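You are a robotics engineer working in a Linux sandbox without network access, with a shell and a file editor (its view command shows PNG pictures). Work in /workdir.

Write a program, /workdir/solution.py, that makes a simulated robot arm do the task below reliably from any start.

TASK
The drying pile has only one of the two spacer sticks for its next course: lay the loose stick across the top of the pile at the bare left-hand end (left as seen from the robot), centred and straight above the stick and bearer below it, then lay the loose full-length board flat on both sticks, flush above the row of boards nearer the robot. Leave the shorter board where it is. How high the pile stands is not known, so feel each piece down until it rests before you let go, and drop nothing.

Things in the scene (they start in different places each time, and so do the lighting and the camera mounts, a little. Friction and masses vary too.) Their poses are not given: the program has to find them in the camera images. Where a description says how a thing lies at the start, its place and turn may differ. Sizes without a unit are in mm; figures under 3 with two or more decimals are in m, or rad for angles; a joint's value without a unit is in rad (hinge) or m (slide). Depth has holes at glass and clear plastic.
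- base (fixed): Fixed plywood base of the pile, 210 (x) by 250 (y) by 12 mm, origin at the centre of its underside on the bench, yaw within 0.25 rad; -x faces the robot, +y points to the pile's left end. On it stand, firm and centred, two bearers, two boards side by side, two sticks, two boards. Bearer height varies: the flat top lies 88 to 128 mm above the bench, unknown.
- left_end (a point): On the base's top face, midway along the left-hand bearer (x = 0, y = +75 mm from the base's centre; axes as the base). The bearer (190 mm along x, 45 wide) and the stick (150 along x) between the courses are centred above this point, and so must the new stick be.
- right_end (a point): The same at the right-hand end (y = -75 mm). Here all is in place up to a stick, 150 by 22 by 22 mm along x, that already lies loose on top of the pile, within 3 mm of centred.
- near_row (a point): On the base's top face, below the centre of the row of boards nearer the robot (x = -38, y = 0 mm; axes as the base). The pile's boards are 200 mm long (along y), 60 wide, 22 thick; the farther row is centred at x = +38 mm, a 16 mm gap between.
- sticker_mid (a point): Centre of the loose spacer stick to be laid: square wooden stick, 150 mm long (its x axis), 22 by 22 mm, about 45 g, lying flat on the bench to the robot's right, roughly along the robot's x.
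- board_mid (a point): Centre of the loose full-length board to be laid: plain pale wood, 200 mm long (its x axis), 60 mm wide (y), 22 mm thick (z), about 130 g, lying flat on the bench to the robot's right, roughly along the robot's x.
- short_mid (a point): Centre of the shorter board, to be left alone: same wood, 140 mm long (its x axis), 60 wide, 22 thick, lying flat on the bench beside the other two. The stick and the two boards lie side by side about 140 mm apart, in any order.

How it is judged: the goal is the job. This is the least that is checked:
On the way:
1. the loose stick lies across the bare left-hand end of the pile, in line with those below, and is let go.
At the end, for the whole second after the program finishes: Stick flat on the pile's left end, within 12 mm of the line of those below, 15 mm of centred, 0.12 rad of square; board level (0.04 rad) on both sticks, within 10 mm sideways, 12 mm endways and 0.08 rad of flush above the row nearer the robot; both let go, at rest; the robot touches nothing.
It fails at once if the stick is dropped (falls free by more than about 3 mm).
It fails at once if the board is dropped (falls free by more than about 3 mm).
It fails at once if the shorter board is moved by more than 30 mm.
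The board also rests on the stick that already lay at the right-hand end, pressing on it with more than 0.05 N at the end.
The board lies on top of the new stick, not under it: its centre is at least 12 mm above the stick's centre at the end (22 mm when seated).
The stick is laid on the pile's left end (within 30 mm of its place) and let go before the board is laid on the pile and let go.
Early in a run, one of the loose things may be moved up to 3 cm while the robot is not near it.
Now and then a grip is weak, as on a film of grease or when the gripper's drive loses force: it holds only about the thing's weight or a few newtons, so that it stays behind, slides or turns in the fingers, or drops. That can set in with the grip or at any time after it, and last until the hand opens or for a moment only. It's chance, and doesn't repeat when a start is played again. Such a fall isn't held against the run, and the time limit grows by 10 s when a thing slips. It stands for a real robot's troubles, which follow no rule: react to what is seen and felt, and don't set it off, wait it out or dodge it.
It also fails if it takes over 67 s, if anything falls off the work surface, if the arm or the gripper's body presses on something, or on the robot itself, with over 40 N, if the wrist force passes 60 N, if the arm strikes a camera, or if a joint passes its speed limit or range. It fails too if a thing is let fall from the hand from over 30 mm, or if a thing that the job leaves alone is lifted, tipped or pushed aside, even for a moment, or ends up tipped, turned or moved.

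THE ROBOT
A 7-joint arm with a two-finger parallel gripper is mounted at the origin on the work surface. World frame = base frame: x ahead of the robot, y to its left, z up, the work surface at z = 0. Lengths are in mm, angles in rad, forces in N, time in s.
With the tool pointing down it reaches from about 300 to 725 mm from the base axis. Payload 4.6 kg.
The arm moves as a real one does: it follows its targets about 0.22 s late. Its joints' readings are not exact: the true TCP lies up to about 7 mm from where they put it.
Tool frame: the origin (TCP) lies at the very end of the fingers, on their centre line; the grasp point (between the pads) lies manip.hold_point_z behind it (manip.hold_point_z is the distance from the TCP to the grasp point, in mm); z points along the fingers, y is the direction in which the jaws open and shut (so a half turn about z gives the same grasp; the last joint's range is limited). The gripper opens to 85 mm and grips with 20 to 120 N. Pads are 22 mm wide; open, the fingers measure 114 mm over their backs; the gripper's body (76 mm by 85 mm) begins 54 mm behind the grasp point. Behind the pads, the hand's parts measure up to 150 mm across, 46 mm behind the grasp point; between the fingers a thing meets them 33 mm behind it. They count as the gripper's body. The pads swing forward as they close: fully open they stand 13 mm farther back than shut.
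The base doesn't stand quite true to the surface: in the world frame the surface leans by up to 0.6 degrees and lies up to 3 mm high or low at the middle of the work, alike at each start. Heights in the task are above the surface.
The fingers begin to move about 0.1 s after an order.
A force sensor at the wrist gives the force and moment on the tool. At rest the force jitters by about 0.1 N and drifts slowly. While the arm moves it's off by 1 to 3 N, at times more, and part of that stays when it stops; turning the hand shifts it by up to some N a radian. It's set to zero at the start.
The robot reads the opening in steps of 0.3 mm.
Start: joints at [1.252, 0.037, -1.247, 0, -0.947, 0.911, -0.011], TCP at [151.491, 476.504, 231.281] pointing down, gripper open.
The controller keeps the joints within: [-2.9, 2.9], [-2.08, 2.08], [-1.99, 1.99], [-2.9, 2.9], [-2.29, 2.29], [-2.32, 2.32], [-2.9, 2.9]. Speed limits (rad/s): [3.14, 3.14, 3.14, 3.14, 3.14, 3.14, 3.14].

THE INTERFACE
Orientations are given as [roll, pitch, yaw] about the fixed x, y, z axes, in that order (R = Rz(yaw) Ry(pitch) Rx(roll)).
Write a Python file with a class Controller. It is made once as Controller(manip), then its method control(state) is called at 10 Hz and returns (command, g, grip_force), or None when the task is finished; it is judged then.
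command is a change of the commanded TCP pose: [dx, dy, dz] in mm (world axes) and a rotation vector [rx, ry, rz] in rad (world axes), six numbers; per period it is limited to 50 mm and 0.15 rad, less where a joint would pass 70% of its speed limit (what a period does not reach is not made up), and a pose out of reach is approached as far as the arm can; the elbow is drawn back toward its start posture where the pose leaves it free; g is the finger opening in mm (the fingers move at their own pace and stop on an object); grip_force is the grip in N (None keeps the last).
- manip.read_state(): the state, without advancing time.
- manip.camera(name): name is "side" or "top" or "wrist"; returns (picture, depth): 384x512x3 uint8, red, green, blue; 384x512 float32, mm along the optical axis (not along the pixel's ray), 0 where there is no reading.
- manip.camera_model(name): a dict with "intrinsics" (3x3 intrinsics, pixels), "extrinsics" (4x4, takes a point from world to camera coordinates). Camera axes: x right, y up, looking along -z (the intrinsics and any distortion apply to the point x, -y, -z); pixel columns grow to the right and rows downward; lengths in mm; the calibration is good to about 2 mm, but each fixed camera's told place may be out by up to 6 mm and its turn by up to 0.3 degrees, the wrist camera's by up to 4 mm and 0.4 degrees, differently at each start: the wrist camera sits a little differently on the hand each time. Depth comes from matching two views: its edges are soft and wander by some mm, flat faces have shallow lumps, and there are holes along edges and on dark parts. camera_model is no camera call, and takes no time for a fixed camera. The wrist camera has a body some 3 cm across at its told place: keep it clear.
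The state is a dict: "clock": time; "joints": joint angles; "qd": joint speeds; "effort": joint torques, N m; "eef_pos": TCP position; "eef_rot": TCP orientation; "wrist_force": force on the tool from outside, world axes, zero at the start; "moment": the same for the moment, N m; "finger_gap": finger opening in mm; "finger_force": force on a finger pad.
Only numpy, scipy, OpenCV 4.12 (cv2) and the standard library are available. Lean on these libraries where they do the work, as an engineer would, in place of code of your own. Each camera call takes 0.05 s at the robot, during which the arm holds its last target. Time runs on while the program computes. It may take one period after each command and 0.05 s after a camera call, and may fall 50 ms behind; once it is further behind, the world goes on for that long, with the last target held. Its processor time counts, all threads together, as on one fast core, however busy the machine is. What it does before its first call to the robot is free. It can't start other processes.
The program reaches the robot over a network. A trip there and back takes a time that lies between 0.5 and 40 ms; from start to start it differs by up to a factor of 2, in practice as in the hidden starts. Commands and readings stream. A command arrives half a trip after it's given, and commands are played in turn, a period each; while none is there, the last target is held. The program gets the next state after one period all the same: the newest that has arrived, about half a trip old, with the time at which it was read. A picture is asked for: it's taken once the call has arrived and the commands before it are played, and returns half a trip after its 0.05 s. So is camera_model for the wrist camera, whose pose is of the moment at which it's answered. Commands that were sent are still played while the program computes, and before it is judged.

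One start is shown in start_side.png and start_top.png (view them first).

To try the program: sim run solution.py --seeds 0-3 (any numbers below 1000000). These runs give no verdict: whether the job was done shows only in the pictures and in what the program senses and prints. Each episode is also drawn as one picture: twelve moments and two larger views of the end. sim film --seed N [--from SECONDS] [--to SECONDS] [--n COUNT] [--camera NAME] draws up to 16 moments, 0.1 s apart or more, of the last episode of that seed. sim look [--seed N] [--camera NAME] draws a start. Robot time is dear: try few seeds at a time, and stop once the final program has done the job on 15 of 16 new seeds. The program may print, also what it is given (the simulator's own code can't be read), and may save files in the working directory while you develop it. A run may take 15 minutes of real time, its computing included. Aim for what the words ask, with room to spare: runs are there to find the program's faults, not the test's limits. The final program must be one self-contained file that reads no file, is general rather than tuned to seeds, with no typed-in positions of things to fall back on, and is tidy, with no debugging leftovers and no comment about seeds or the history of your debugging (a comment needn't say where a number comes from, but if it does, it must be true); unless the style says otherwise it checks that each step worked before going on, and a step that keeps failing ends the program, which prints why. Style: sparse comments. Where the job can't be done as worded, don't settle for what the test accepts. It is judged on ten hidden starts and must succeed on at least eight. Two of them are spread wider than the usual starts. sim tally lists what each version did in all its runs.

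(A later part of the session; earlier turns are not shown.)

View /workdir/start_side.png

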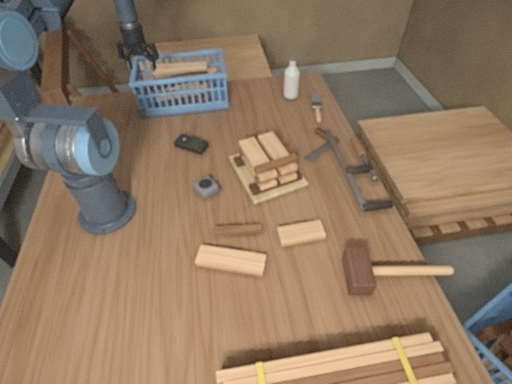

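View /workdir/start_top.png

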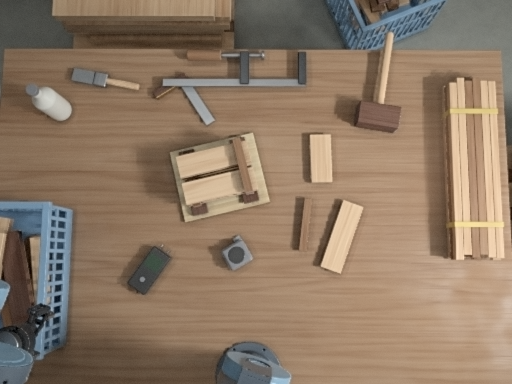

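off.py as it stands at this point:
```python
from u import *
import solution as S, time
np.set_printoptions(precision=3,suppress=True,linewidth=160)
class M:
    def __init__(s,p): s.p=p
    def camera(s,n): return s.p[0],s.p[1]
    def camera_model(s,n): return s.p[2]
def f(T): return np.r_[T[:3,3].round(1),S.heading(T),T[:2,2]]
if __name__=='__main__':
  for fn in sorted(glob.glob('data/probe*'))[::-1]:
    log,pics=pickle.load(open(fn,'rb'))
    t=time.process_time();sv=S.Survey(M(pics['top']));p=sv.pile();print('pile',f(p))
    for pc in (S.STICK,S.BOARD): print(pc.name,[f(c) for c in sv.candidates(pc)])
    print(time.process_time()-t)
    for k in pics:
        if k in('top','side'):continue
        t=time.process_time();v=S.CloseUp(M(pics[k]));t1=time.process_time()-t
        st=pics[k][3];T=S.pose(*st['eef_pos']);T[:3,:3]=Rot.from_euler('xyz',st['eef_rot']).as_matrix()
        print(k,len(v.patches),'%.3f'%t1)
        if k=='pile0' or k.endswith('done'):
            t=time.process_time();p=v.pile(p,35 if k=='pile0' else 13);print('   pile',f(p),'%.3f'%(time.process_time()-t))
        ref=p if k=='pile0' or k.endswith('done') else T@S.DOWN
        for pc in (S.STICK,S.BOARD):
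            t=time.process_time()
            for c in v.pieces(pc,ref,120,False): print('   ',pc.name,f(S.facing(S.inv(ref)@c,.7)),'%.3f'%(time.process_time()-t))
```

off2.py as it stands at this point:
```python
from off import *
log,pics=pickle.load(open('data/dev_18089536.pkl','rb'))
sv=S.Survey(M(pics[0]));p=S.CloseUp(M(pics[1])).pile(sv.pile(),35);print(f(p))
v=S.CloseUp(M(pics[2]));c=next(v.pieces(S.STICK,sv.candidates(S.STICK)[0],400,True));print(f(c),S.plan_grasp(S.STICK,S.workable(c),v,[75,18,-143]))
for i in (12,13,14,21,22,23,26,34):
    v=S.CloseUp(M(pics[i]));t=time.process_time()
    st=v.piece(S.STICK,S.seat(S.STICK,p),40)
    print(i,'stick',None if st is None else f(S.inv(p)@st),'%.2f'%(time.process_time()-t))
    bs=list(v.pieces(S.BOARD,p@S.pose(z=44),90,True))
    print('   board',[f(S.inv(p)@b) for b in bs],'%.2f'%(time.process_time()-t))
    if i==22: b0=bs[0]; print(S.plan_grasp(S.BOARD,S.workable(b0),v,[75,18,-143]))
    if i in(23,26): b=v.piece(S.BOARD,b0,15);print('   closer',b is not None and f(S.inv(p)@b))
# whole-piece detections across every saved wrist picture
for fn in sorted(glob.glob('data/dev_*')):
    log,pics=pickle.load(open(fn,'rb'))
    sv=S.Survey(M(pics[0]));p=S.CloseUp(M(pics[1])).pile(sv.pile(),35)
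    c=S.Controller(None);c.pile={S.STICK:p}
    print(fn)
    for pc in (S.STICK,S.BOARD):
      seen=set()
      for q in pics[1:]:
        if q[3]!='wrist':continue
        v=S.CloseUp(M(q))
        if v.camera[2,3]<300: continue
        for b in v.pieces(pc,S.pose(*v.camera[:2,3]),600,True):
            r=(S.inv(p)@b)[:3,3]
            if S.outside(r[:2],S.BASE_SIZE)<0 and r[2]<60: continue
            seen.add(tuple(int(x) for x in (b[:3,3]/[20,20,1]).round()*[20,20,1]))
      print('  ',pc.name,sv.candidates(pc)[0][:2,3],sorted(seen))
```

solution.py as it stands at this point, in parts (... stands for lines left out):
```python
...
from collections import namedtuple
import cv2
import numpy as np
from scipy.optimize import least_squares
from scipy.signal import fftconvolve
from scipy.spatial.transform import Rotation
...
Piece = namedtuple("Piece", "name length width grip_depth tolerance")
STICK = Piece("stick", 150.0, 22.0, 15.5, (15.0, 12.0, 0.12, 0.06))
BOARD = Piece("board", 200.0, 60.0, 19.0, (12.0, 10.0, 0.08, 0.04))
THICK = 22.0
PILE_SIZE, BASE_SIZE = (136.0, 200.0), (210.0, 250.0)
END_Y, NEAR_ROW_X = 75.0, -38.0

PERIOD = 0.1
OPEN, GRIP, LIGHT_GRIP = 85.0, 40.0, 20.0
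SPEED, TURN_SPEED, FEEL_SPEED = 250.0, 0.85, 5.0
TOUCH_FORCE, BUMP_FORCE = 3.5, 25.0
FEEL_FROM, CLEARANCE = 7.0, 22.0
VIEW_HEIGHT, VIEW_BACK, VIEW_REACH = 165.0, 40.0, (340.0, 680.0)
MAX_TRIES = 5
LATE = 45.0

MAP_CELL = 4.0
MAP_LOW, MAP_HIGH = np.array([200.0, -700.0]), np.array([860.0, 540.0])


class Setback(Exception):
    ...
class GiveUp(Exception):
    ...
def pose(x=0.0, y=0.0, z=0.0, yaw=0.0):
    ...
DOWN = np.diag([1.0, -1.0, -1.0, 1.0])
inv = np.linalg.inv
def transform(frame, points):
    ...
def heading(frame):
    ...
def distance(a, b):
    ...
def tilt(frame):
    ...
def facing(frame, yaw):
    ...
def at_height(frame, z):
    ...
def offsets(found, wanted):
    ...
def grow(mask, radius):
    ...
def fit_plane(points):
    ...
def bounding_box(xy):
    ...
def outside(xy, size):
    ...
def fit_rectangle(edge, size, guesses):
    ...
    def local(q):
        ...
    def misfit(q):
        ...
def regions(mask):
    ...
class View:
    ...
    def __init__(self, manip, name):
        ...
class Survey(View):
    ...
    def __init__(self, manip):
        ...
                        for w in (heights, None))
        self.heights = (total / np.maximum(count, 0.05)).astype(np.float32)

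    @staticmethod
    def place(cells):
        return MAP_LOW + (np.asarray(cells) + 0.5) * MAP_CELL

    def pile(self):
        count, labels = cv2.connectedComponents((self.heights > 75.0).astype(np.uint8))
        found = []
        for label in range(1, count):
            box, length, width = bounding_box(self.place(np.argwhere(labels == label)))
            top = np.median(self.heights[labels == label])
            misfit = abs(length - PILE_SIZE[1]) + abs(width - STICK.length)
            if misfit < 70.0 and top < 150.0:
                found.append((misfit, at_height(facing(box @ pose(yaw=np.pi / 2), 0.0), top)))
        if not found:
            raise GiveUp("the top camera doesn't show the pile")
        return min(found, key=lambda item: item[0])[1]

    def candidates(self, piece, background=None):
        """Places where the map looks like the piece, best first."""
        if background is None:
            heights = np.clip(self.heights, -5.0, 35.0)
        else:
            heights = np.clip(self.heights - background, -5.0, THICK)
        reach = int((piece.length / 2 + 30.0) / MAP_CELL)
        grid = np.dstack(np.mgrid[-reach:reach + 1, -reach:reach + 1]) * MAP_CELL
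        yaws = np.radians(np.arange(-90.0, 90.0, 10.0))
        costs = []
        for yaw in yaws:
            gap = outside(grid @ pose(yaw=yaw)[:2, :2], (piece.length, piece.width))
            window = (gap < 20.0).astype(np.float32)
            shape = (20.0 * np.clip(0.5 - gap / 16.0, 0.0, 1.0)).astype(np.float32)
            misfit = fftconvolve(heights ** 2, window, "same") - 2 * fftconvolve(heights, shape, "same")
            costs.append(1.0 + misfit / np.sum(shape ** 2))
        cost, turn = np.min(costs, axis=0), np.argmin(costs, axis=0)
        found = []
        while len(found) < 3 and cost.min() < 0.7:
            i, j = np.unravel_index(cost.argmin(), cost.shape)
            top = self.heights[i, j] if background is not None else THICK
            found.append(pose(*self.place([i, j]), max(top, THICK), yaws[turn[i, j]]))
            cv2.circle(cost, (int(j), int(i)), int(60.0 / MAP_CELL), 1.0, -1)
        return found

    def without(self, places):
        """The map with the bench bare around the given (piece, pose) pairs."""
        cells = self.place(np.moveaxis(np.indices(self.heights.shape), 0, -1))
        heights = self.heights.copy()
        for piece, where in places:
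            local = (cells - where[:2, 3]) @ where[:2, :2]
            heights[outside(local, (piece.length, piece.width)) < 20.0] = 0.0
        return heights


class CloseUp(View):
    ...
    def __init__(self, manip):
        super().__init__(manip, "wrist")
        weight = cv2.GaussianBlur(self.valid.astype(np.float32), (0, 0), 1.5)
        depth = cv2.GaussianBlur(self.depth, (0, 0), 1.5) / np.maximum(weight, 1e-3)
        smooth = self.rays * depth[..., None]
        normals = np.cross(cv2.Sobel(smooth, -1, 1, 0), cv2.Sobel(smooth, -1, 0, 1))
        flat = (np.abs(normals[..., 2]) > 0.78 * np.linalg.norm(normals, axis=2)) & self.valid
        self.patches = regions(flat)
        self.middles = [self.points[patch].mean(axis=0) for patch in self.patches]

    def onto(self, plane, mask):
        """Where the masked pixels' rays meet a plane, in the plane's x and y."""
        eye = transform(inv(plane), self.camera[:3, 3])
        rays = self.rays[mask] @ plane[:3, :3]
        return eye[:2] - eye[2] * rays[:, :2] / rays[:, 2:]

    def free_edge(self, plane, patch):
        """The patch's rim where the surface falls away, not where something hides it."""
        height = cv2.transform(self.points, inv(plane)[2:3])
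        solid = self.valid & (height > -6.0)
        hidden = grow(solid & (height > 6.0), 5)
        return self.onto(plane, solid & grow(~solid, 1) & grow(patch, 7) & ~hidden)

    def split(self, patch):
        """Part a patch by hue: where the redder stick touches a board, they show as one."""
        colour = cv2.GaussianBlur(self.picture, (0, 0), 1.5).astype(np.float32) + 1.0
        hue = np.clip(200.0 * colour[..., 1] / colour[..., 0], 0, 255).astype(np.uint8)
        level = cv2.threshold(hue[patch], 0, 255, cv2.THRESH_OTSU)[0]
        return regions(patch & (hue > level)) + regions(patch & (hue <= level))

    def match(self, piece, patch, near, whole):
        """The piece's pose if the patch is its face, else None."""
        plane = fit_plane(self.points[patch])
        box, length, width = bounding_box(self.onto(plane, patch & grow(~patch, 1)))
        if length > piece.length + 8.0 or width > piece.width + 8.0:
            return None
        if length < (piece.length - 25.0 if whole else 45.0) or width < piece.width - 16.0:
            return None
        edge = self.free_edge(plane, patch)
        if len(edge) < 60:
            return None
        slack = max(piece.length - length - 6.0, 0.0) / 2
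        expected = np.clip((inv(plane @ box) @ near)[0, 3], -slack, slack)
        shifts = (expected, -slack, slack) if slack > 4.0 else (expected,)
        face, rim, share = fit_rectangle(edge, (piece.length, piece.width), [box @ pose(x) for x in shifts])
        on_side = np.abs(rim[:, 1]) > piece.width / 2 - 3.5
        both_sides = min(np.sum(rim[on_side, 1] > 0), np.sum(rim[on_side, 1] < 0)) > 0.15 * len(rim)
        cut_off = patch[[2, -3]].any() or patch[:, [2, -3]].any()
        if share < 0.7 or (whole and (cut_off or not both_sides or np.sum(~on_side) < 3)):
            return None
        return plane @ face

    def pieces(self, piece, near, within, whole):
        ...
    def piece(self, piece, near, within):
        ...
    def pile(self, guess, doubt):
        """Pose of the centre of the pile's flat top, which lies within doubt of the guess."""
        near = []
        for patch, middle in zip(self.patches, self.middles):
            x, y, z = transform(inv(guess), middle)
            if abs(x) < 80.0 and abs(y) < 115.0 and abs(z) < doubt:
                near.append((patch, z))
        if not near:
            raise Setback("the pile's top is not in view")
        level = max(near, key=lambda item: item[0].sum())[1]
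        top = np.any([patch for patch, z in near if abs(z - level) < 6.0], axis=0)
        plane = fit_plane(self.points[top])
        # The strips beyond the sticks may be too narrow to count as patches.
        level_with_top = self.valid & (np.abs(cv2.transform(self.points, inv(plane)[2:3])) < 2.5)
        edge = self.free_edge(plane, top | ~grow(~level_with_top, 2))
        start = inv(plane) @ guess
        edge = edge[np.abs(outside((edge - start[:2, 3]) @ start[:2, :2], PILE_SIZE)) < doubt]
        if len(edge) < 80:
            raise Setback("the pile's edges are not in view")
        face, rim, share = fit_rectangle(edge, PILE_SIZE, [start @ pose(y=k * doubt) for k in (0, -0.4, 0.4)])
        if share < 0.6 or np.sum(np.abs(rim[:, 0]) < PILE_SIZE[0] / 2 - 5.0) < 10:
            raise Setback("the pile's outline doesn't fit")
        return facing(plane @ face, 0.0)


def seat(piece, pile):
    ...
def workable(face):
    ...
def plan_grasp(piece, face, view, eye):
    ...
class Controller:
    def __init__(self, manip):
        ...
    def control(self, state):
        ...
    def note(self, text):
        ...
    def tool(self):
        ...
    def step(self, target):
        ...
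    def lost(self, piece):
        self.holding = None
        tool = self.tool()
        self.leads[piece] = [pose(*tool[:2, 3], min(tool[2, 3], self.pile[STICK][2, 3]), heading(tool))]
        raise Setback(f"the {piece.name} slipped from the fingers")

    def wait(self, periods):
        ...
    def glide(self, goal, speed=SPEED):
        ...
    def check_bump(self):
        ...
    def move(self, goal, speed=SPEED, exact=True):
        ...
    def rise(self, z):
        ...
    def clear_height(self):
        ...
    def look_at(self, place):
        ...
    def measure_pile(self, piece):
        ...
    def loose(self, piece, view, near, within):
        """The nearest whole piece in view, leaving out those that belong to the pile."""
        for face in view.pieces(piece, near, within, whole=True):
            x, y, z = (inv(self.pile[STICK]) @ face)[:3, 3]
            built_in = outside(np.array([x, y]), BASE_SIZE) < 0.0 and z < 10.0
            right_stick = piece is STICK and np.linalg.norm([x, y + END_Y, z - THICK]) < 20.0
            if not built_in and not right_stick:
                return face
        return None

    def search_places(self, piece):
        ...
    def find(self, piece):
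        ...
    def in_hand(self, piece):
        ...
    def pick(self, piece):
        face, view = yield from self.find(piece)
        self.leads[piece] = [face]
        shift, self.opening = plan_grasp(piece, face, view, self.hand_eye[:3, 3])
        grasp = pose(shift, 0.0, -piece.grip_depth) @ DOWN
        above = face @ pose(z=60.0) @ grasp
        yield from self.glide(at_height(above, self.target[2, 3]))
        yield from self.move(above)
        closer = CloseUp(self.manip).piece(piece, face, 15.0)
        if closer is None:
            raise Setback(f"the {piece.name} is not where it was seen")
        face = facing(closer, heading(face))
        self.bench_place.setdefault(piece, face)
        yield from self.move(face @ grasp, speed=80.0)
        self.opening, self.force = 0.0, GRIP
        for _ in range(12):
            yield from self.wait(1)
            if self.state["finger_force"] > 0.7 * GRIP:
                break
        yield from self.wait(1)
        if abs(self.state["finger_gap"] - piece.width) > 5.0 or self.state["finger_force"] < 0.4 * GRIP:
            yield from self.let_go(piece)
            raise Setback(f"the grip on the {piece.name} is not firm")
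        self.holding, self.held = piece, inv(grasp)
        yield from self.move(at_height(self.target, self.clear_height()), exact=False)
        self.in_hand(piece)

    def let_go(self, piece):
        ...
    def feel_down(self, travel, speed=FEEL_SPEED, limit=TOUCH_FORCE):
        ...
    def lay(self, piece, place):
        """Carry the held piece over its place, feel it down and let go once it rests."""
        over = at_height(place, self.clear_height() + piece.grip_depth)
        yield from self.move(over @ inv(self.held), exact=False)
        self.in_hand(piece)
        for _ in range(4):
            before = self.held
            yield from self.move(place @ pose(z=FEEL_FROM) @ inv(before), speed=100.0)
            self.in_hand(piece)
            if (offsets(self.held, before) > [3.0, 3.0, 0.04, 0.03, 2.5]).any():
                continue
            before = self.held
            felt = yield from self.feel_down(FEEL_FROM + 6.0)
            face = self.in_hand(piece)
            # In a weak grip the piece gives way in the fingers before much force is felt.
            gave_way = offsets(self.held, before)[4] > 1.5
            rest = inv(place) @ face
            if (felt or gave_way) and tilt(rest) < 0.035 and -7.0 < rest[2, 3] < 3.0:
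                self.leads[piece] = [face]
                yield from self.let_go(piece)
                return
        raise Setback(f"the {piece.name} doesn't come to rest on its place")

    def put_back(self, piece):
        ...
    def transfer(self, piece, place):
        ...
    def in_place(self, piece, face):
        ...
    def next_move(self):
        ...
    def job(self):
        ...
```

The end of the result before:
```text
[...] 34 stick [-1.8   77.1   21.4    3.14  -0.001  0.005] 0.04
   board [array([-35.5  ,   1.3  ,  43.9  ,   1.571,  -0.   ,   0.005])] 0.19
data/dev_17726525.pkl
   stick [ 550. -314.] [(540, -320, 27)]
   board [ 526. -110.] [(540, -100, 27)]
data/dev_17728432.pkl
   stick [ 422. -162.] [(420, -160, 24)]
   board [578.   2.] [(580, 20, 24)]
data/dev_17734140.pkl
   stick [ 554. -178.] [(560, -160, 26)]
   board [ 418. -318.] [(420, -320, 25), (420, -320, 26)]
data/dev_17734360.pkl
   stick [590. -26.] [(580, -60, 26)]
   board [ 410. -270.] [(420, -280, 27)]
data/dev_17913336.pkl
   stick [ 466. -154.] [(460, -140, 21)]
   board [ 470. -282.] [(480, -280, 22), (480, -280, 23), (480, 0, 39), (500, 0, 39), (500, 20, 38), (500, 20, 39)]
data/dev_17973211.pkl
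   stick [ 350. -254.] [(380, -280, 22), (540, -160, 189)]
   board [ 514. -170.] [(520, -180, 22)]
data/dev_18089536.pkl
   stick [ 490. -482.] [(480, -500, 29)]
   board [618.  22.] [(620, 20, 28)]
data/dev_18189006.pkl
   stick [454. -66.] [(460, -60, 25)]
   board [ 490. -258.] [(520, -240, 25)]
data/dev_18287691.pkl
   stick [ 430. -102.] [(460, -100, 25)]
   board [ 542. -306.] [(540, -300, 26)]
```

```bash
cd /workdir; cat > off3.py <<'E'
from off import *
def info(v,patch):
    plane=S.fit_plane(v.points[patch]);box,l,w=S.bounding_box(v.onto(plane,patch&S.grow(~patch,1)));return patch.sum(),plane[:3,3].round(),round(l),round(w),len(v.free_edge(plane,patch))
def hues(v,patch):
    c=cv2.GaussianBlur(v.picture,(0,0),1.5).astype('f4')+1;h=np.clip(200*c[...,1]/c[...,0],0,255).astype('u1')[patch]
    l=cv2.threshold(h,0,255,cv2.THRESH_OTSU)[0];return h[h>l].mean().round(1),h[h<=l].mean().round(1)
log,pics=pickle.load(open('data/dev_18089536.pkl','rb'))
for i in (12,23):
  v=S.CloseUp(M(pics[i]))
  for p in v.patches:
    if p.sum()>2000:
        print(info(v,p),hues(v,p))
        if p.mean()<.3:
          for q in v.split(p): print('     ',info(v,q))
log,pics=pickle.load(open('data/dev_17973211.pkl','rb'))
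for q in pics[1:]:
    v=S.CloseUp(M(q))
    for b in v.pieces(S.STICK,S.pose(540,-160,189),40,True):
        print(q[4],f(b))
        for p in v.patches:
          if 2000<p.sum()<60000:
            print(info(v,p),hues(v,p))
            for r in v.split(p): print('     ',info(v,r),v.match(S.STICK,r,b,True) is not None)
for fn in sorted(glob.glob('data/dev_*')):
    log,pics=pickle.load(open(fn,'rb'));v=S.CloseUp(M(pics[1]))
    print([(info(v,p)[2:4],*map(float,hues(v,p))) for p,m in zip(v.patches,v.middles) if p.sum()>1500 and 80<m[2]<160])
E
python3 off3.py
```

```text
(np.int64(106702), array([515., 277.,   6.]), 881, 575, 0) (np.float64(186.1), np.float64(152.7))
(np.int64(13398), array([484., 298., 156.]), 221, 144, 1021) (np.float64(162.9), np.float64(143.4))
      (np.int64(10393), array([483., 282., 158.]), 197, 54, 638)
      (np.int64(3000), array([494., 389., 142.]), 143, 19, 419)
(np.int64(2807), array([442., 332., 120.]), 126, 37, 137) (np.float64(159.3), np.float64(155.5))
      (np.int64(1072), array([439., 335., 120.]), 81, 20, 77)
      (np.int64(669), array([452., 368., 120.]), 37, 36, 27)
      (np.int64(324), array([434., 274., 120.]), 42, 14, 45)
(np.int64(2930), array([540., 306., 120.]), 125, 37, 136) (np.float64(164.2), np.float64(160.5))
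      (np.int64(1873), array([542., 311., 120.]), 111, 32, 136)
      (np.int64(303), array([545., 356., 120.]), 42, 13, 6)
      (np.int64(567), array([532., 259., 120.]), 37, 28, 22)
(np.int64(2120), array([275., 277.,  32.]), 121, 54, 467) (np.float64(206.4), np.float64(189.3))
      (np.int64(1552), array([259., 287.,  32.]), 65, 54, 263)
      (np.int64(324), array([328., 240.,  32.]), 53, 19, 169)
(np.int64(2568), array([900., -50.,  17.]), 239, 98, 141) (np.float64(191.6), np.float64(161.7))
      (np.int64(798), array([864.,  10.,  38.]), 113, 65, 185)
      (np.int64(1739), array([916., -78.,   7.]), 125, 76, 32)
(np.int64(54312), array([367., 292.,  70.]), 1098, 414, 767) (np.float64(188.9), np.float64(155.4))
      (np.int64(3058), array([275., 279.,  32.]), 121, 55, 497)
      (np.int64(643), array([345.,  73.,  40.]), 71, 38, 93)
      (np.int64(50528), array([382., 303.,  78.]), 981, 431, 751)
(np.int64(8475), array([494., 387., 142.]), 144, 19, 626) (np.float64(144.3), np.float64(140.4))
      (np.int64(3625), array([478., 385., 142.]), 144, 14, 244)
      (np.int64(2431), array([520., 388., 142.]), 80, 11, 113)
      (np.int64(734), array([529., 378., 142.]), 74, 4, 185)
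      (np.int64(681), array([448., 396., 141.]), 55, 5, 144)
(np.int64(54217), array([714., 186.,   6.]), 764, 245, 0) (np.float64(177.1), np.float64(155.9))
      (np.int64(553), array([729., 182.,  24.]), 90, 18, 163)
      (np.int64(2284), array([659., 133.,  11.]), 147, 41, 246)
      (np.int64(9696), array([766., -46.,   5.]), 468, 178, 0)
      (np.int64(343), array([840., -42.,   5.]), 88, 18, 0)
      (np.int64(40013), array([700., 247.,   6.]), 411, 268, 0)
      (np.int64(661), array([717., 219.,  24.]), 79, 18, 201)
      (np.int64(403), array([833., -97.,   5.]), 100, 24, 0)
(np.int64(6174), array([540., 311., 119.]), 130, 53, 199) (np.float64(163.5), np.float64(157.3))
      (np.int64(4824), array([542., 313., 119.]), 125, 33, 199)
      (np.int64(281), array([545., 358., 120.]), 29, 7, 0)
      (np.int64(250), array([518., 369., 120.]), 24, 6, 0)
      (np.int64(616), array([529., 252., 119.]), 35, 24, 13)
(np.int64(5525), array([442., 334., 119.]), 131, 39, 211) (np.float64(157.7), np.float64(153.4))
      (np.int64(2612), array([437., 334., 119.]), 113, 22, 201)
      (np.int64(432), array([454., 344., 119.]), 47, 7, 0)
      (np.int64(1127), array([455., 354., 119.]), 82, 24, 0)
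      (np.int64(545), array([432., 277., 119.]), 64, 13, 52)
22.4333 [ 547.6   -167.9    188.9      0.209   -0.009    0.008]
(np.int64(32452), array([ 567., -167.,  189.]), 130, 58, 677) (np.float64(169.1), np.float64(164.2))
      (np.int64(11301), array([ 553., -179.,  189.]), 132, 40, 53) False
      (np.int64(274), array([ 604., -141.,  189.]), 12, 6, 0) False
      (np.int64(287), array([ 590., -143.,  189.]), 14, 6, 0) False
      (np.int64(1839), array([ 542., -153.,  189.]), 92, 8, 0) False
      (np.int64(2973), array([ 568., -142.,  189.]), 127, 7, 306) False
      (np.int64(10052), array([ 582., -159.,  189.]), 130, 28, 83) True
      (np.int64(2773), array([ 580., -189.,  189.]), 98, 11, 255) False
(np.int64(5938), array([485., -47.,  21.]), 136, 57, 322) (np.float64(170.3), np.float64(166.8))
      (np.int64(3814), array([488., -42.,  21.]), 136, 42, 181) False
      (np.int64(1183), array([489., -67.,  21.]), 135, 17, 113) False
      (np.int64(530), array([465., -23.,  20.]), 106, 8, 120) False
[((140, 17), 153.2, 149.9), ((157, 53), 168.2, 162.6), ((157, 53), 167.3, 163.9)]
[((141, 17), 149.8, 146.9), ((159, 53), 167.0, 162.2), ((159, 54), 166.2, 162.6)]
[((141, 17), 149.9, 147.2), ((157, 53), 162.8, 158.6), ((159, 53), 162.3, 158.5)]
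[((142, 18), 148.4, 146.4), ((157, 53), 167.2, 163.8), ((158, 53), 169.1, 165.4)]
[((142, 17), 148.1, 145.0), ((156, 54), 166.5, 162.3), ((157, 53), 164.4, 160.8)]
[((141, 18), 152.6, 150.3), ((160, 54), 170.6, 164.8), ((161, 53), 169.4, 165.9)]
[((142, 17), 148.7, 146.1), ((159, 54), 166.3, 162.9), ((157, 54), 162.1, 158.7)]
[((144, 17), 156.3, 150.9), ((158, 53), 163.2, 159.4), ((156, 53), 165.5, 161.6)]
[((142, 17), 152.3, 149.0), ((160, 54), 167.2, 163.7), ((160, 54), 163.5, 159.6)]
```

```bash
cd /workdir; python3 - <<'E'
s=open('solution.py').read()
def rep(a,b):
    global s
    assert s.count(a)==1,(s.count(a),a)
    s=s.replace(a,b)
rep('''        flat = (np.abs(normals[..., 2]) > 0.78 * np.linalg.norm(normals, axis=2)) & self.valid
        self.patches = regions(flat)
''','''        size = np.linalg.norm(normals, axis=2)
        upward = np.abs(normals[..., 2]) > 0.78 * size
        edge_on = np.abs(np.einsum("ijk,ijk->ij", normals, self.rays)) < 0.45 * size
        self.patches = regions(self.valid & upward & ~edge_on)
''')
rep('''        level = cv2.threshold(hue[patch], 0, 255, cv2.THRESH_OTSU)[0]
        return regions(patch & (hue > level)) + regions(patch & (hue <= level))
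''','''        pale = hue > cv2.threshold(hue[patch], 0, 255, cv2.THRESH_OTSU)[0]
        sides = patch & pale, patch & ~pale
        if not all(side.any() for side in sides) or hue[sides[0]].mean() - hue[sides[1]].mean() < 10.0:
            return []
        return regions(sides[0]) + regions(sides[1])
''')
open('solution.py','w').write(s)
E
python3 off2.py
mk(){ (cat solution.py tail.txt; echo "FAULT=$2"; cat fault.txt) > $1; }
mk fc.py "('drop','board',150)"; mk fa.py "('drop','stick',230)"; mk fe.py "('off','stick',(5,-16,0,0.1))";  mk fb.py "('off','board',(9,12,0,0.1))"
sim run fc.py --seeds 9; sim run fa.py --seeds 10; sim run fe.py --seeds 11; sim run fb.py --seeds 12
```

```text
[489.6   308.5   120.1    -0.062  -0.006  -0.008]
[ 474.7   -492.3     28.6      0.109   -0.       0.002] (0.0, 58.0)
12 stick [ 0.2   80.4   21.4    3.114 -0.001  0.01 ] 0.07
   board [array([ -4.5  , -30.2  ,  39.2  ,   1.398,   0.003,   0.177])] 0.15
13 stick [-1.9   80.2   21.6    3.116 -0.001  0.005] 0.02
   board [array([ -5.6  , -30.5  ,  38.6  ,   1.4  ,   0.004,   0.171])] 0.07
14 stick [-1.9   79.5   21.2    3.114 -0.     0.002] 0.02
   board [] 0.10
21 stick [ 0.5   77.3   21.4    3.137 -0.001  0.004] 0.02
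   board [array([ -4.   , -36.9  ,  39.6  ,   1.387,   0.003,   0.177])] 0.08
22 stick [-0.1   75.8   21.6    3.141 -0.     0.007] 0.02
   board [array([ -4.2  , -37.1  ,  39.7  ,   1.387,   0.003,   0.177])] 0.06
(0.0, 85.0)
23 stick [-0.5   78.5   20.8   -3.137  0.003  0.005] 0.10
   board [array([ -4.7  , -36.   ,  38.8  ,   1.388,   0.005,   0.176])] 0.21
   closer [ -4.7   -36.     38.8     1.388   0.005   0.176]
26 stick [-0.7   78.5   20.9   -3.137  0.003  0.004] 0.04
   board [array([ -4.7  , -36.   ,  38.8  ,   1.387,   0.006,   0.176])] 0.11
   closer [ -4.7   -36.     38.8     1.387   0.006   0.176]
34 stick [-1.8   77.1   21.4    3.14  -0.001  0.005] 0.02
   board [array([-35.5  ,   1.3  ,  43.9  ,   1.571,  -0.   ,   0.005])] 0.07
data/dev_17726525.pkl
   stick [ 550. -314.] [(540, -320, 27)]
   board [ 526. -110.] [(540, -100, 27)]
data/dev_17728432.pkl
   stick [ 422. -162.] [(420, -160, 24)]
   board [578.   2.] [(580, 20, 24)]
data/dev_17734140.pkl
   stick [ 554. -178.] [(560, -160, 26)]
   board [ 418. -318.] [(420, -320, 25), (420, -320, 26)]
data/dev_17734360.pkl
   stick [590. -26.] [(580, -60, 26), (600, -40, 25), (840, 180, 31), (840, 180, 32)]
   board [ 410. -270.] [(420, -280, 27)]
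data/dev_17913336.pkl
   stick [ 466. -154.] [(460, -140, 21)]
   board [ 470. -282.] [(480, -280, 22), (480, -280, 23), (480, 0, 39), (500, 0, 39), (500, 20, 38), (500, 20, 39)]
data/dev_17973211.pkl
   stick [ 350. -254.] [(380, -280, 22)]
   board [ 514. -170.] [(520, -180, 22)]
data/dev_18089536.pkl
   stick [ 490. -482.] [(480, -500, 29)]
   board [618.  22.] [(620, 20, 28)]
data/dev_18189006.pkl
   stick [454. -66.] [(460, -60, 23), (460, -60, 25)]
   board [ 490. -258.] [(520, -240, 25)]
data/dev_18287691.pkl
   stick [ 430. -102.] [(460, -100, 25)]
   board [ 542. -306.] [(540, -300, 26)]
seed 9: ran (43.03 s, 0.88 s of it while the program computed)
  peaks (forces smoothed over 0.04 s; joint_speed as a share of its limit): {'wrist_N': 18.76, 'joint_speed': 0.53}
  printed:
      9.0 held stick [-1.5   -3.1   15.5    0.007 -0.     0.   ] at [ 479. -134.  206.] F 39
      14.8 felt True 8.7 [-4.3 -3.5 18.4]
      rest [-0.2    0.1   -0.4    0.    -0.    -0.002]
      18.2 check stick [ 2.6   -0.6    0.    -0.012 -0.001 -0.007]
      18.2 check board None
      25.5 held board [-0.5   -2.8   18.7    0.004  0.    -0.001] at [ 603. -331.  209.] F 43
      inject at 27.4
    27.9 s: the board slipped from the fingers.
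      29.2 check stick [ 2.7   -1.2   -0.1   -0.018 -0.002 -0.003]
      29.2 check board None
    41.6 s: stopped, as the board can't be found lying on its face.
    /workdir/data/dev_18677106.pkl pile [587.8   248.1   124.4     0.143] j [1.3 0.7 1.6 0.  1.  1.4 1.7]
seed 9 drawn, picture: /workdir/pics/film_15_9.png
1 run
seed 10: ran (44.36 s, 0.78 s of it while the program computed)
  peaks (forces smoothed over 0.04 s; joint_speed as a share of its limit): {'wrist_N': 16.68, 'joint_speed': 0.44}
  printed:
      9.4 held stick [-1.4    1.1   15.3    0.004  0.001  0.   ] at [ 403. -143.  197.] F 39
      inject at 10.6
    11.1 s: the stick slipped from the fingers.
      13.5 check stick None
      24.8 felt True 9.0 [ 0.9  0.6 12.3]
      rest [-0.     0.3   -1.1   -0.    -0.001 -0.002]
      28.3 check stick [ 0.2   -0.4   -0.1   -0.003 -0.001  0.   ]
      28.3 check board None
      35.2 held board [-0.7    1.1   18.4    0.004  0.002 -0.001] at [ 611. -227.  200.] F 43
      40.7 felt True 8.3 [-3.7 -0.9 16.2]
      rest [ 0.2   -0.    -0.3    0.    -0.001  0.   ]
      42.9 check stick [ 1.5   -0.8    0.1   -0.003  0.002  0.004]
      42.9 check board [ 0.1   -3.4    0.1   -0.009 -0.001  0.001]
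    42.9 s: stick and board are laid.
    /workdir/data/dev_18743118.pkl pile [600.3   206.1   116.     -0.163] j [1.3 0.6 1.8 0.  1.1 1.2 1.1]
seed 10 drawn, picture: /workdir/pics/film_16_10.png
1 run
seed 11: ran (51.22 s, 0.72 s of it while the program computed)
  peaks (forces smoothed over 0.04 s; joint_speed as a share of its limit): {'wrist_N': 17.37, 'joint_speed': 0.45}
  printed:
      10.2 held stick [-1.4   -2.6   15.5    0.006  0.001 -0.002] at [ 413. -492.  174.] F 39
      16.9 felt True 7.9 [-4.3  0.1 13.6]
      rest [  5.1   -15.6     0.      0.099  -0.002   0.001]
      20.4 check stick [  6.2   -14.5     0.      0.089  -0.001   0.011]
      31.3 felt True 7.8 [-4.9  0.1 14.6]
      rest [ 0.2    0.5    0.1   -0.001 -0.001 -0.   ]
      34.8 check stick [ 2.1    0.7    0.1   -0.008 -0.    -0.003]
      34.8 check board None
      42.0 held board [-0.8   -2.3   18.9    0.004  0.001  0.   ] at [ 439. -301.  177.] F 43
      47.5 felt True 7.0 [-3.7 -0.8 13.1]
      rest [ 0.2    0.1    1.    -0.004 -0.002  0.001]
      49.7 check stick [ 2.1    0.6    0.2   -0.01   0.003 -0.003]
      49.7 check board [ 0.1   -3.8    0.4   -0.015 -0.    -0.002]
    49.7 s: stick and board are laid.
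    /workdir/data/dev_18836912.pkl pile [534.6   192.3    92.8    -0.233] j [1.3 0.6 1.5 0.  1.  1.2 1.1]
seed 11 drawn, picture: /workdir/pics/film_17_11.png
1 run
seed 12: ran (48.18 s, 0.99 s of it while the program computed)
  peaks (forces smoothed over 0.04 s; joint_speed as a share of its limit): {'wrist_N': 18.63, 'joint_speed': 0.44}
  printed:
      9.2 held stick [-1.6   -1.1   15.3    0.002  0.001 -0.005] at [461. -72. 200.] F 39
      14.7 felt True 8.9 [-0.5  0.8 16.3]
      rest [ 0.3    0.3   -0.9    0.001  0.     0.001]
      18.2 check stick [ 3.     0.6   -0.    -0.01  -0.001  0.004]
      18.2 check board None
      25.9 held board [-0.4   -1.1   18.6    0.007  0.001 -0.   ] at [ 376. -450.  204.] F 43
      32.5 felt True 8.0 [-3.5 -0.8 14.6]
      rest [ 9.2   11.7    0.1    0.103 -0.001  0.001]
      34.9 check stick [ 2.2    0.4   -0.    -0.008 -0.002  0.008]
      34.9 check board [ 8.4    8.7    0.     0.098 -0.001  0.002]
      44.4 felt True 8.0 [-1.4 -0.  14.5]
      rest [ 0.2   -0.4    0.     0.001 -0.002  0.001]
      46.7 check stick [ 1.3    0.8    0.    -0.003  0.001 -0.008]
      46.7 check board [ 0.9   -0.8    0.2   -0.007 -0.    -0.001]
    46.7 s: stick and board are laid.
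    /workdir/data/dev_18922175.pkl pile [640.2   186.8   119.4    -0.158] j [1.3 0.7 1.7 0.  1.1 1.4 1.2]
seed 12 drawn, picture: /workdir/pics/film_18_12.png
1 run
```

```bash
cd /workdir; python3 - <<'E'
from off import *
log,pics=pickle.load(open('data/dev_18677106.pkl','rb'))
sel=[p for p in pics if p[4]>28][:6]
while len(sel)<6: sel.append(sel[-1])
ims=[cv2.putText(p[0][...,::-1].copy(),'%.1f'%p[4],(5,25),0,.8,(0,255,255),2) for p in sel]
cv2.imwrite('data/m.png',np.vstack([np.hstack(ims[i:i+3]) for i in (0,3)]))
E
```

View /workdir/data/m.png

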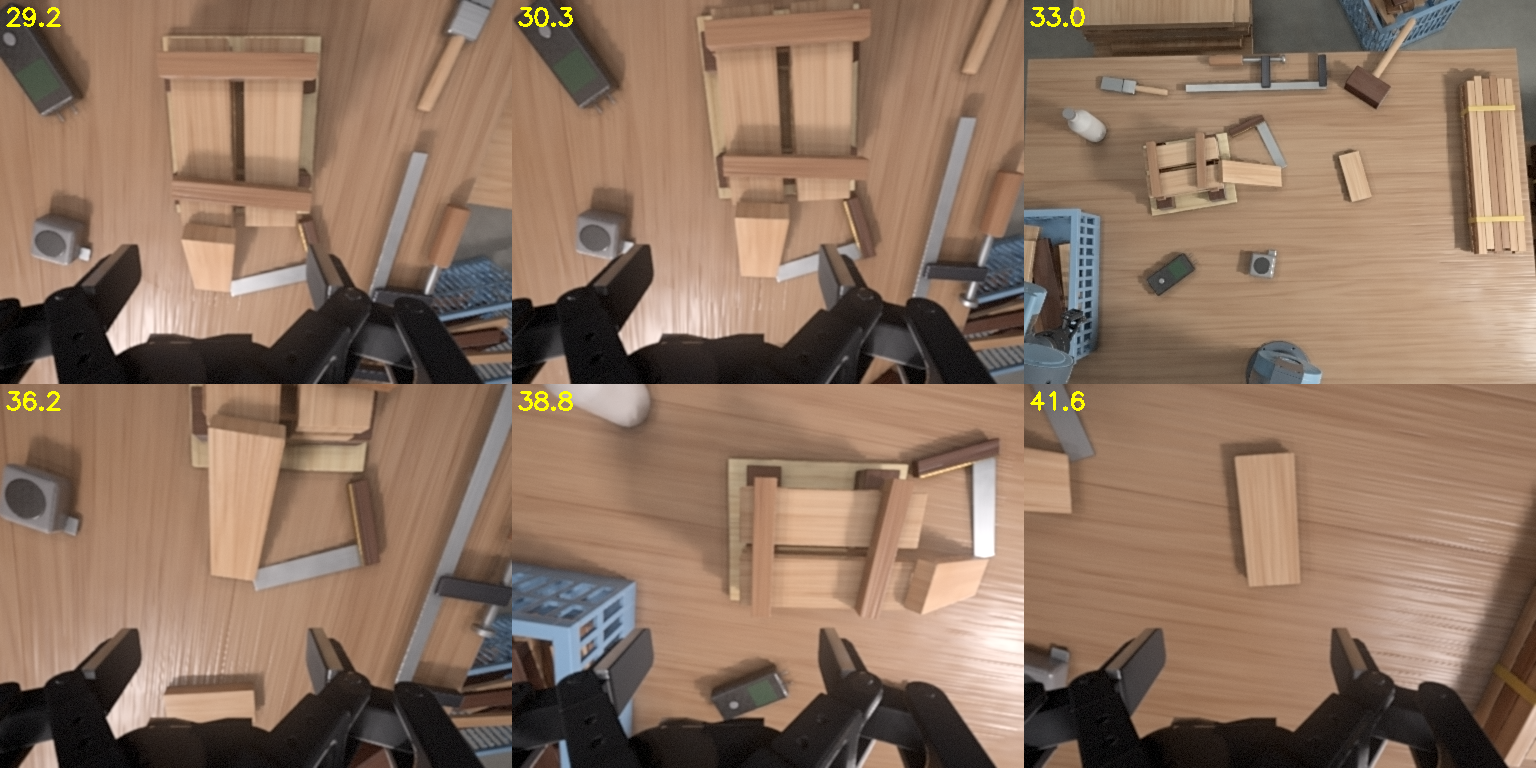

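```bash
cd /workdir; python3 - <<'E'
s=open('solution.py').read()
def rep(a,b):
    global s
    assert s.count(a)==1,(s.count(a),a)
    s=s.replace(a,b)
rep("> 0.78 * size","> 0.66 * size")
rep('''        box, length, width = bounding_box(self.onto(plane, patch & grow(~patch, 1)))
''','''        patch = patch & (np.abs(self.above(plane)) < 4.0)
        if patch.sum() < 200:
            return None
        box, length, width = bounding_box(self.onto(plane, patch & grow(~patch, 1)))
''')
rep('''    def onto(self''','''    def above(self, plane):
        return cv2.transform(self.points, inv(plane)[2:3])

    def onto(self''')
rep("height = cv2.transform(self.points, inv(plane)[2:3])\n        solid","height = self.above(plane)\n        solid")
rep("np.abs(cv2.transform(self.points, inv(plane)[2:3])) < 2.5","np.abs(self.above(plane)) < 2.5")
rep("MAX_TRIES = 5","REACH = 790.0\nMAX_TRIES = 5")
rep("if not built_in and not right_stick:","if not built_in and not right_stick and np.linalg.norm(face[:2, 3]) < REACH:")
rep('''        found = []
        while len(found) < 3''','''        cost[np.linalg.norm(self.cells(), axis=2) > REACH] = 1.0
        found = []
        while len(found) < 3''')
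rep('''    def pile(self):
        count''','''    def cells(self):
        return self.place(np.dstack(np.indices(self.heights.shape)))

    def pile(self):
        count''')
rep('''        cells = self.place(np.moveaxis(np.indices(self.heights.shape), 0, -1))
''','')
rep("local = (cells - where","local = (self.cells() - where")
rep('''        self.leads[piece] = [pose(*tool[:2, 3], min(tool[2, 3], self.pile[STICK][2, 3]), heading(tool))]
''','''        here = pose(*tool[:2, 3], min(tool[2, 3], self.pile[STICK][2, 3]), heading(tool))
        back = self.bench_place[piece][:2, 3] - here[:2, 3]
        back *= min(1.0, 170.0 / max(np.linalg.norm(back), 1.0))
        self.leads[piece] = [here, at_height(pose(*back) @ here, 2 * THICK)]
''')
rep('''        yield from self.move(at_height(self.target, self.clear_height()), exact=False)
        self.in_hand(piece)
''','''        yield from self.move(at_height(self.target, max(self.clear_height(), self.target[2, 3] + 40.0)), exact=False)
        yield from self.level()
        self.in_hand(piece)

    def level(self):
        face = self.target @ self.held
        if tilt(face) > 0.1:
            yield from self.move(pose(*face[:3, 3], heading(face)) @ inv(self.held), exact=False)
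''')
rep('''        over = at_height(place''','''        yield from self.level()
        over = at_height(place''')
open('solution.py','w').write(s)
E
python3 off2.py; python3 - <<'E'
from off import *
log,pics=pickle.load(open('data/dev_18677106.pkl','rb'))
for q in pics:
    if q[4]>28 and q[3]=='wrist':
        v=S.CloseUp(M(q))
        for b in v.pieces(S.BOARD,S.pose(560,100,60),150,True):
            print(q[4],f(b),S.tilt(b),S.plan_grasp(S.BOARD,S.workable(b),v,[75,18,-143]))
E
```

```text
[489.6   308.5   120.1    -0.062  -0.006  -0.007]
[ 474.7   -492.3     28.6      0.109   -0.001    0.003] (0.0, 58.0)
12 stick [ 0.2   80.4   21.4    3.114 -0.001  0.009] 0.09
   board [array([ -4.5  , -30.1  ,  39.2  ,   1.398,   0.004,   0.177])] 0.18
13 stick [-1.9   80.1   21.6    3.116 -0.001  0.004] 0.06
   board [array([ -5.5  , -30.5  ,  38.6  ,   1.4  ,   0.004,   0.17 ])] 0.18
14 stick [-1.9   79.5   21.3    3.114 -0.     0.002] 0.07
   board [] 0.22
21 stick [ 0.5   77.2   21.4    3.137 -0.001  0.004] 0.04
   board [array([ -4.   , -37.   ,  39.6  ,   1.387,   0.003,   0.177])] 0.16
22 stick [-0.1   75.8   21.6    3.141 -0.     0.005] 0.03
   board [array([ -4.2  , -36.9  ,  39.7  ,   1.387,   0.004,   0.177])] 0.12
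(0.0, 85.0)
23 stick [-0.4   78.4   20.9   -3.137  0.003  0.003] 0.11
   board [array([ -4.6  , -36.1  ,  38.8  ,   1.394,   0.005,   0.176])] 0.26
   closer [ -4.6   -36.1    38.8     1.394   0.005   0.176]
26 stick [-0.8   78.4   20.9   -3.137  0.002  0.001] 0.06
   board [array([ -4.7  , -36.   ,  38.8  ,   1.387,   0.007,   0.176])] 0.16
   closer [ -4.7   -36.     38.8     1.387   0.007   0.176]
34 stick [-1.8   77.1   21.4    3.14  -0.001  0.006] 0.03
   board [array([-35.9  ,   1.3  ,  43.9  ,   1.567,   0.   ,   0.005])] 0.10
data/dev_17726525.pkl
   stick [ 550. -314.] [(540, -320, 27)]
   board [ 526. -110.] [(540, -100, 27)]
data/dev_17728432.pkl
   stick [ 422. -162.] [(420, -160, 24)]
   board [578.   2.] [(580, 20, 24)]
data/dev_17734140.pkl
   stick [ 554. -178.] [(560, -160, 26)]
   board [ 418. -318.] [(420, -320, 25), (420, -320, 26)]
data/dev_17734360.pkl
   stick [590. -26.] [(580, -60, 26), (600, -40, 25), (840, 180, 31), (840, 180, 32)]
   board [ 410. -270.] [(420, -280, 27)]
data/dev_17913336.pkl
   stick [ 466. -154.] [(460, -140, 21)]
   board [ 470. -282.] [(480, -280, 22), (480, -280, 23), (480, 0, 39), (500, 0, 39), (500, 20, 38), (500, 20, 39)]
data/dev_17973211.pkl
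   stick [ 350. -254.] [(380, -280, 22)]
   board [ 514. -170.] [(520, -180, 22)]
data/dev_18089536.pkl
   stick [ 490. -482.] [(480, -500, 29)]
   board [618.  22.] [(620, 20, 28)]
data/dev_18189006.pkl
   stick [454. -66.] [(460, -60, 23), (460, -60, 25)]
   board [ 490. -258.] [(520, -240, 25)]
data/dev_18287691.pkl
   stick [ 430. -102.] [(460, -100, 25)]
   board [ 542. -306.] [(540, -300, 26)]
data/dev_18677106.pkl
   stick [ 498. -146.] [(480, -140, 25)]
   board [ 606. -318.] [(580, 60, 84), (600, -320, 26)]
data/dev_18743118.pkl
   stick [ 398. -142.] [(400, -140, 23), (420, -140, 19)]
   board [ 622. -238.] [(620, -220, 23)]
data/dev_18836912.pkl
   stick [ 406. -466.] [(420, -500, 23)]
   board [ 434. -298.] [(440, -300, 20), (440, -300, 23)]
data/dev_18922175.pkl
   stick [438. -74.] [(460, -80, 27), (460, -60, 24)]
   board [ 374. -442.] [(380, -440, 28)]
36.1667 [570.6    61.7    84.4     1.601   0.022  -0.627] 0.6784588452339668 (0.0, 85.0)
```

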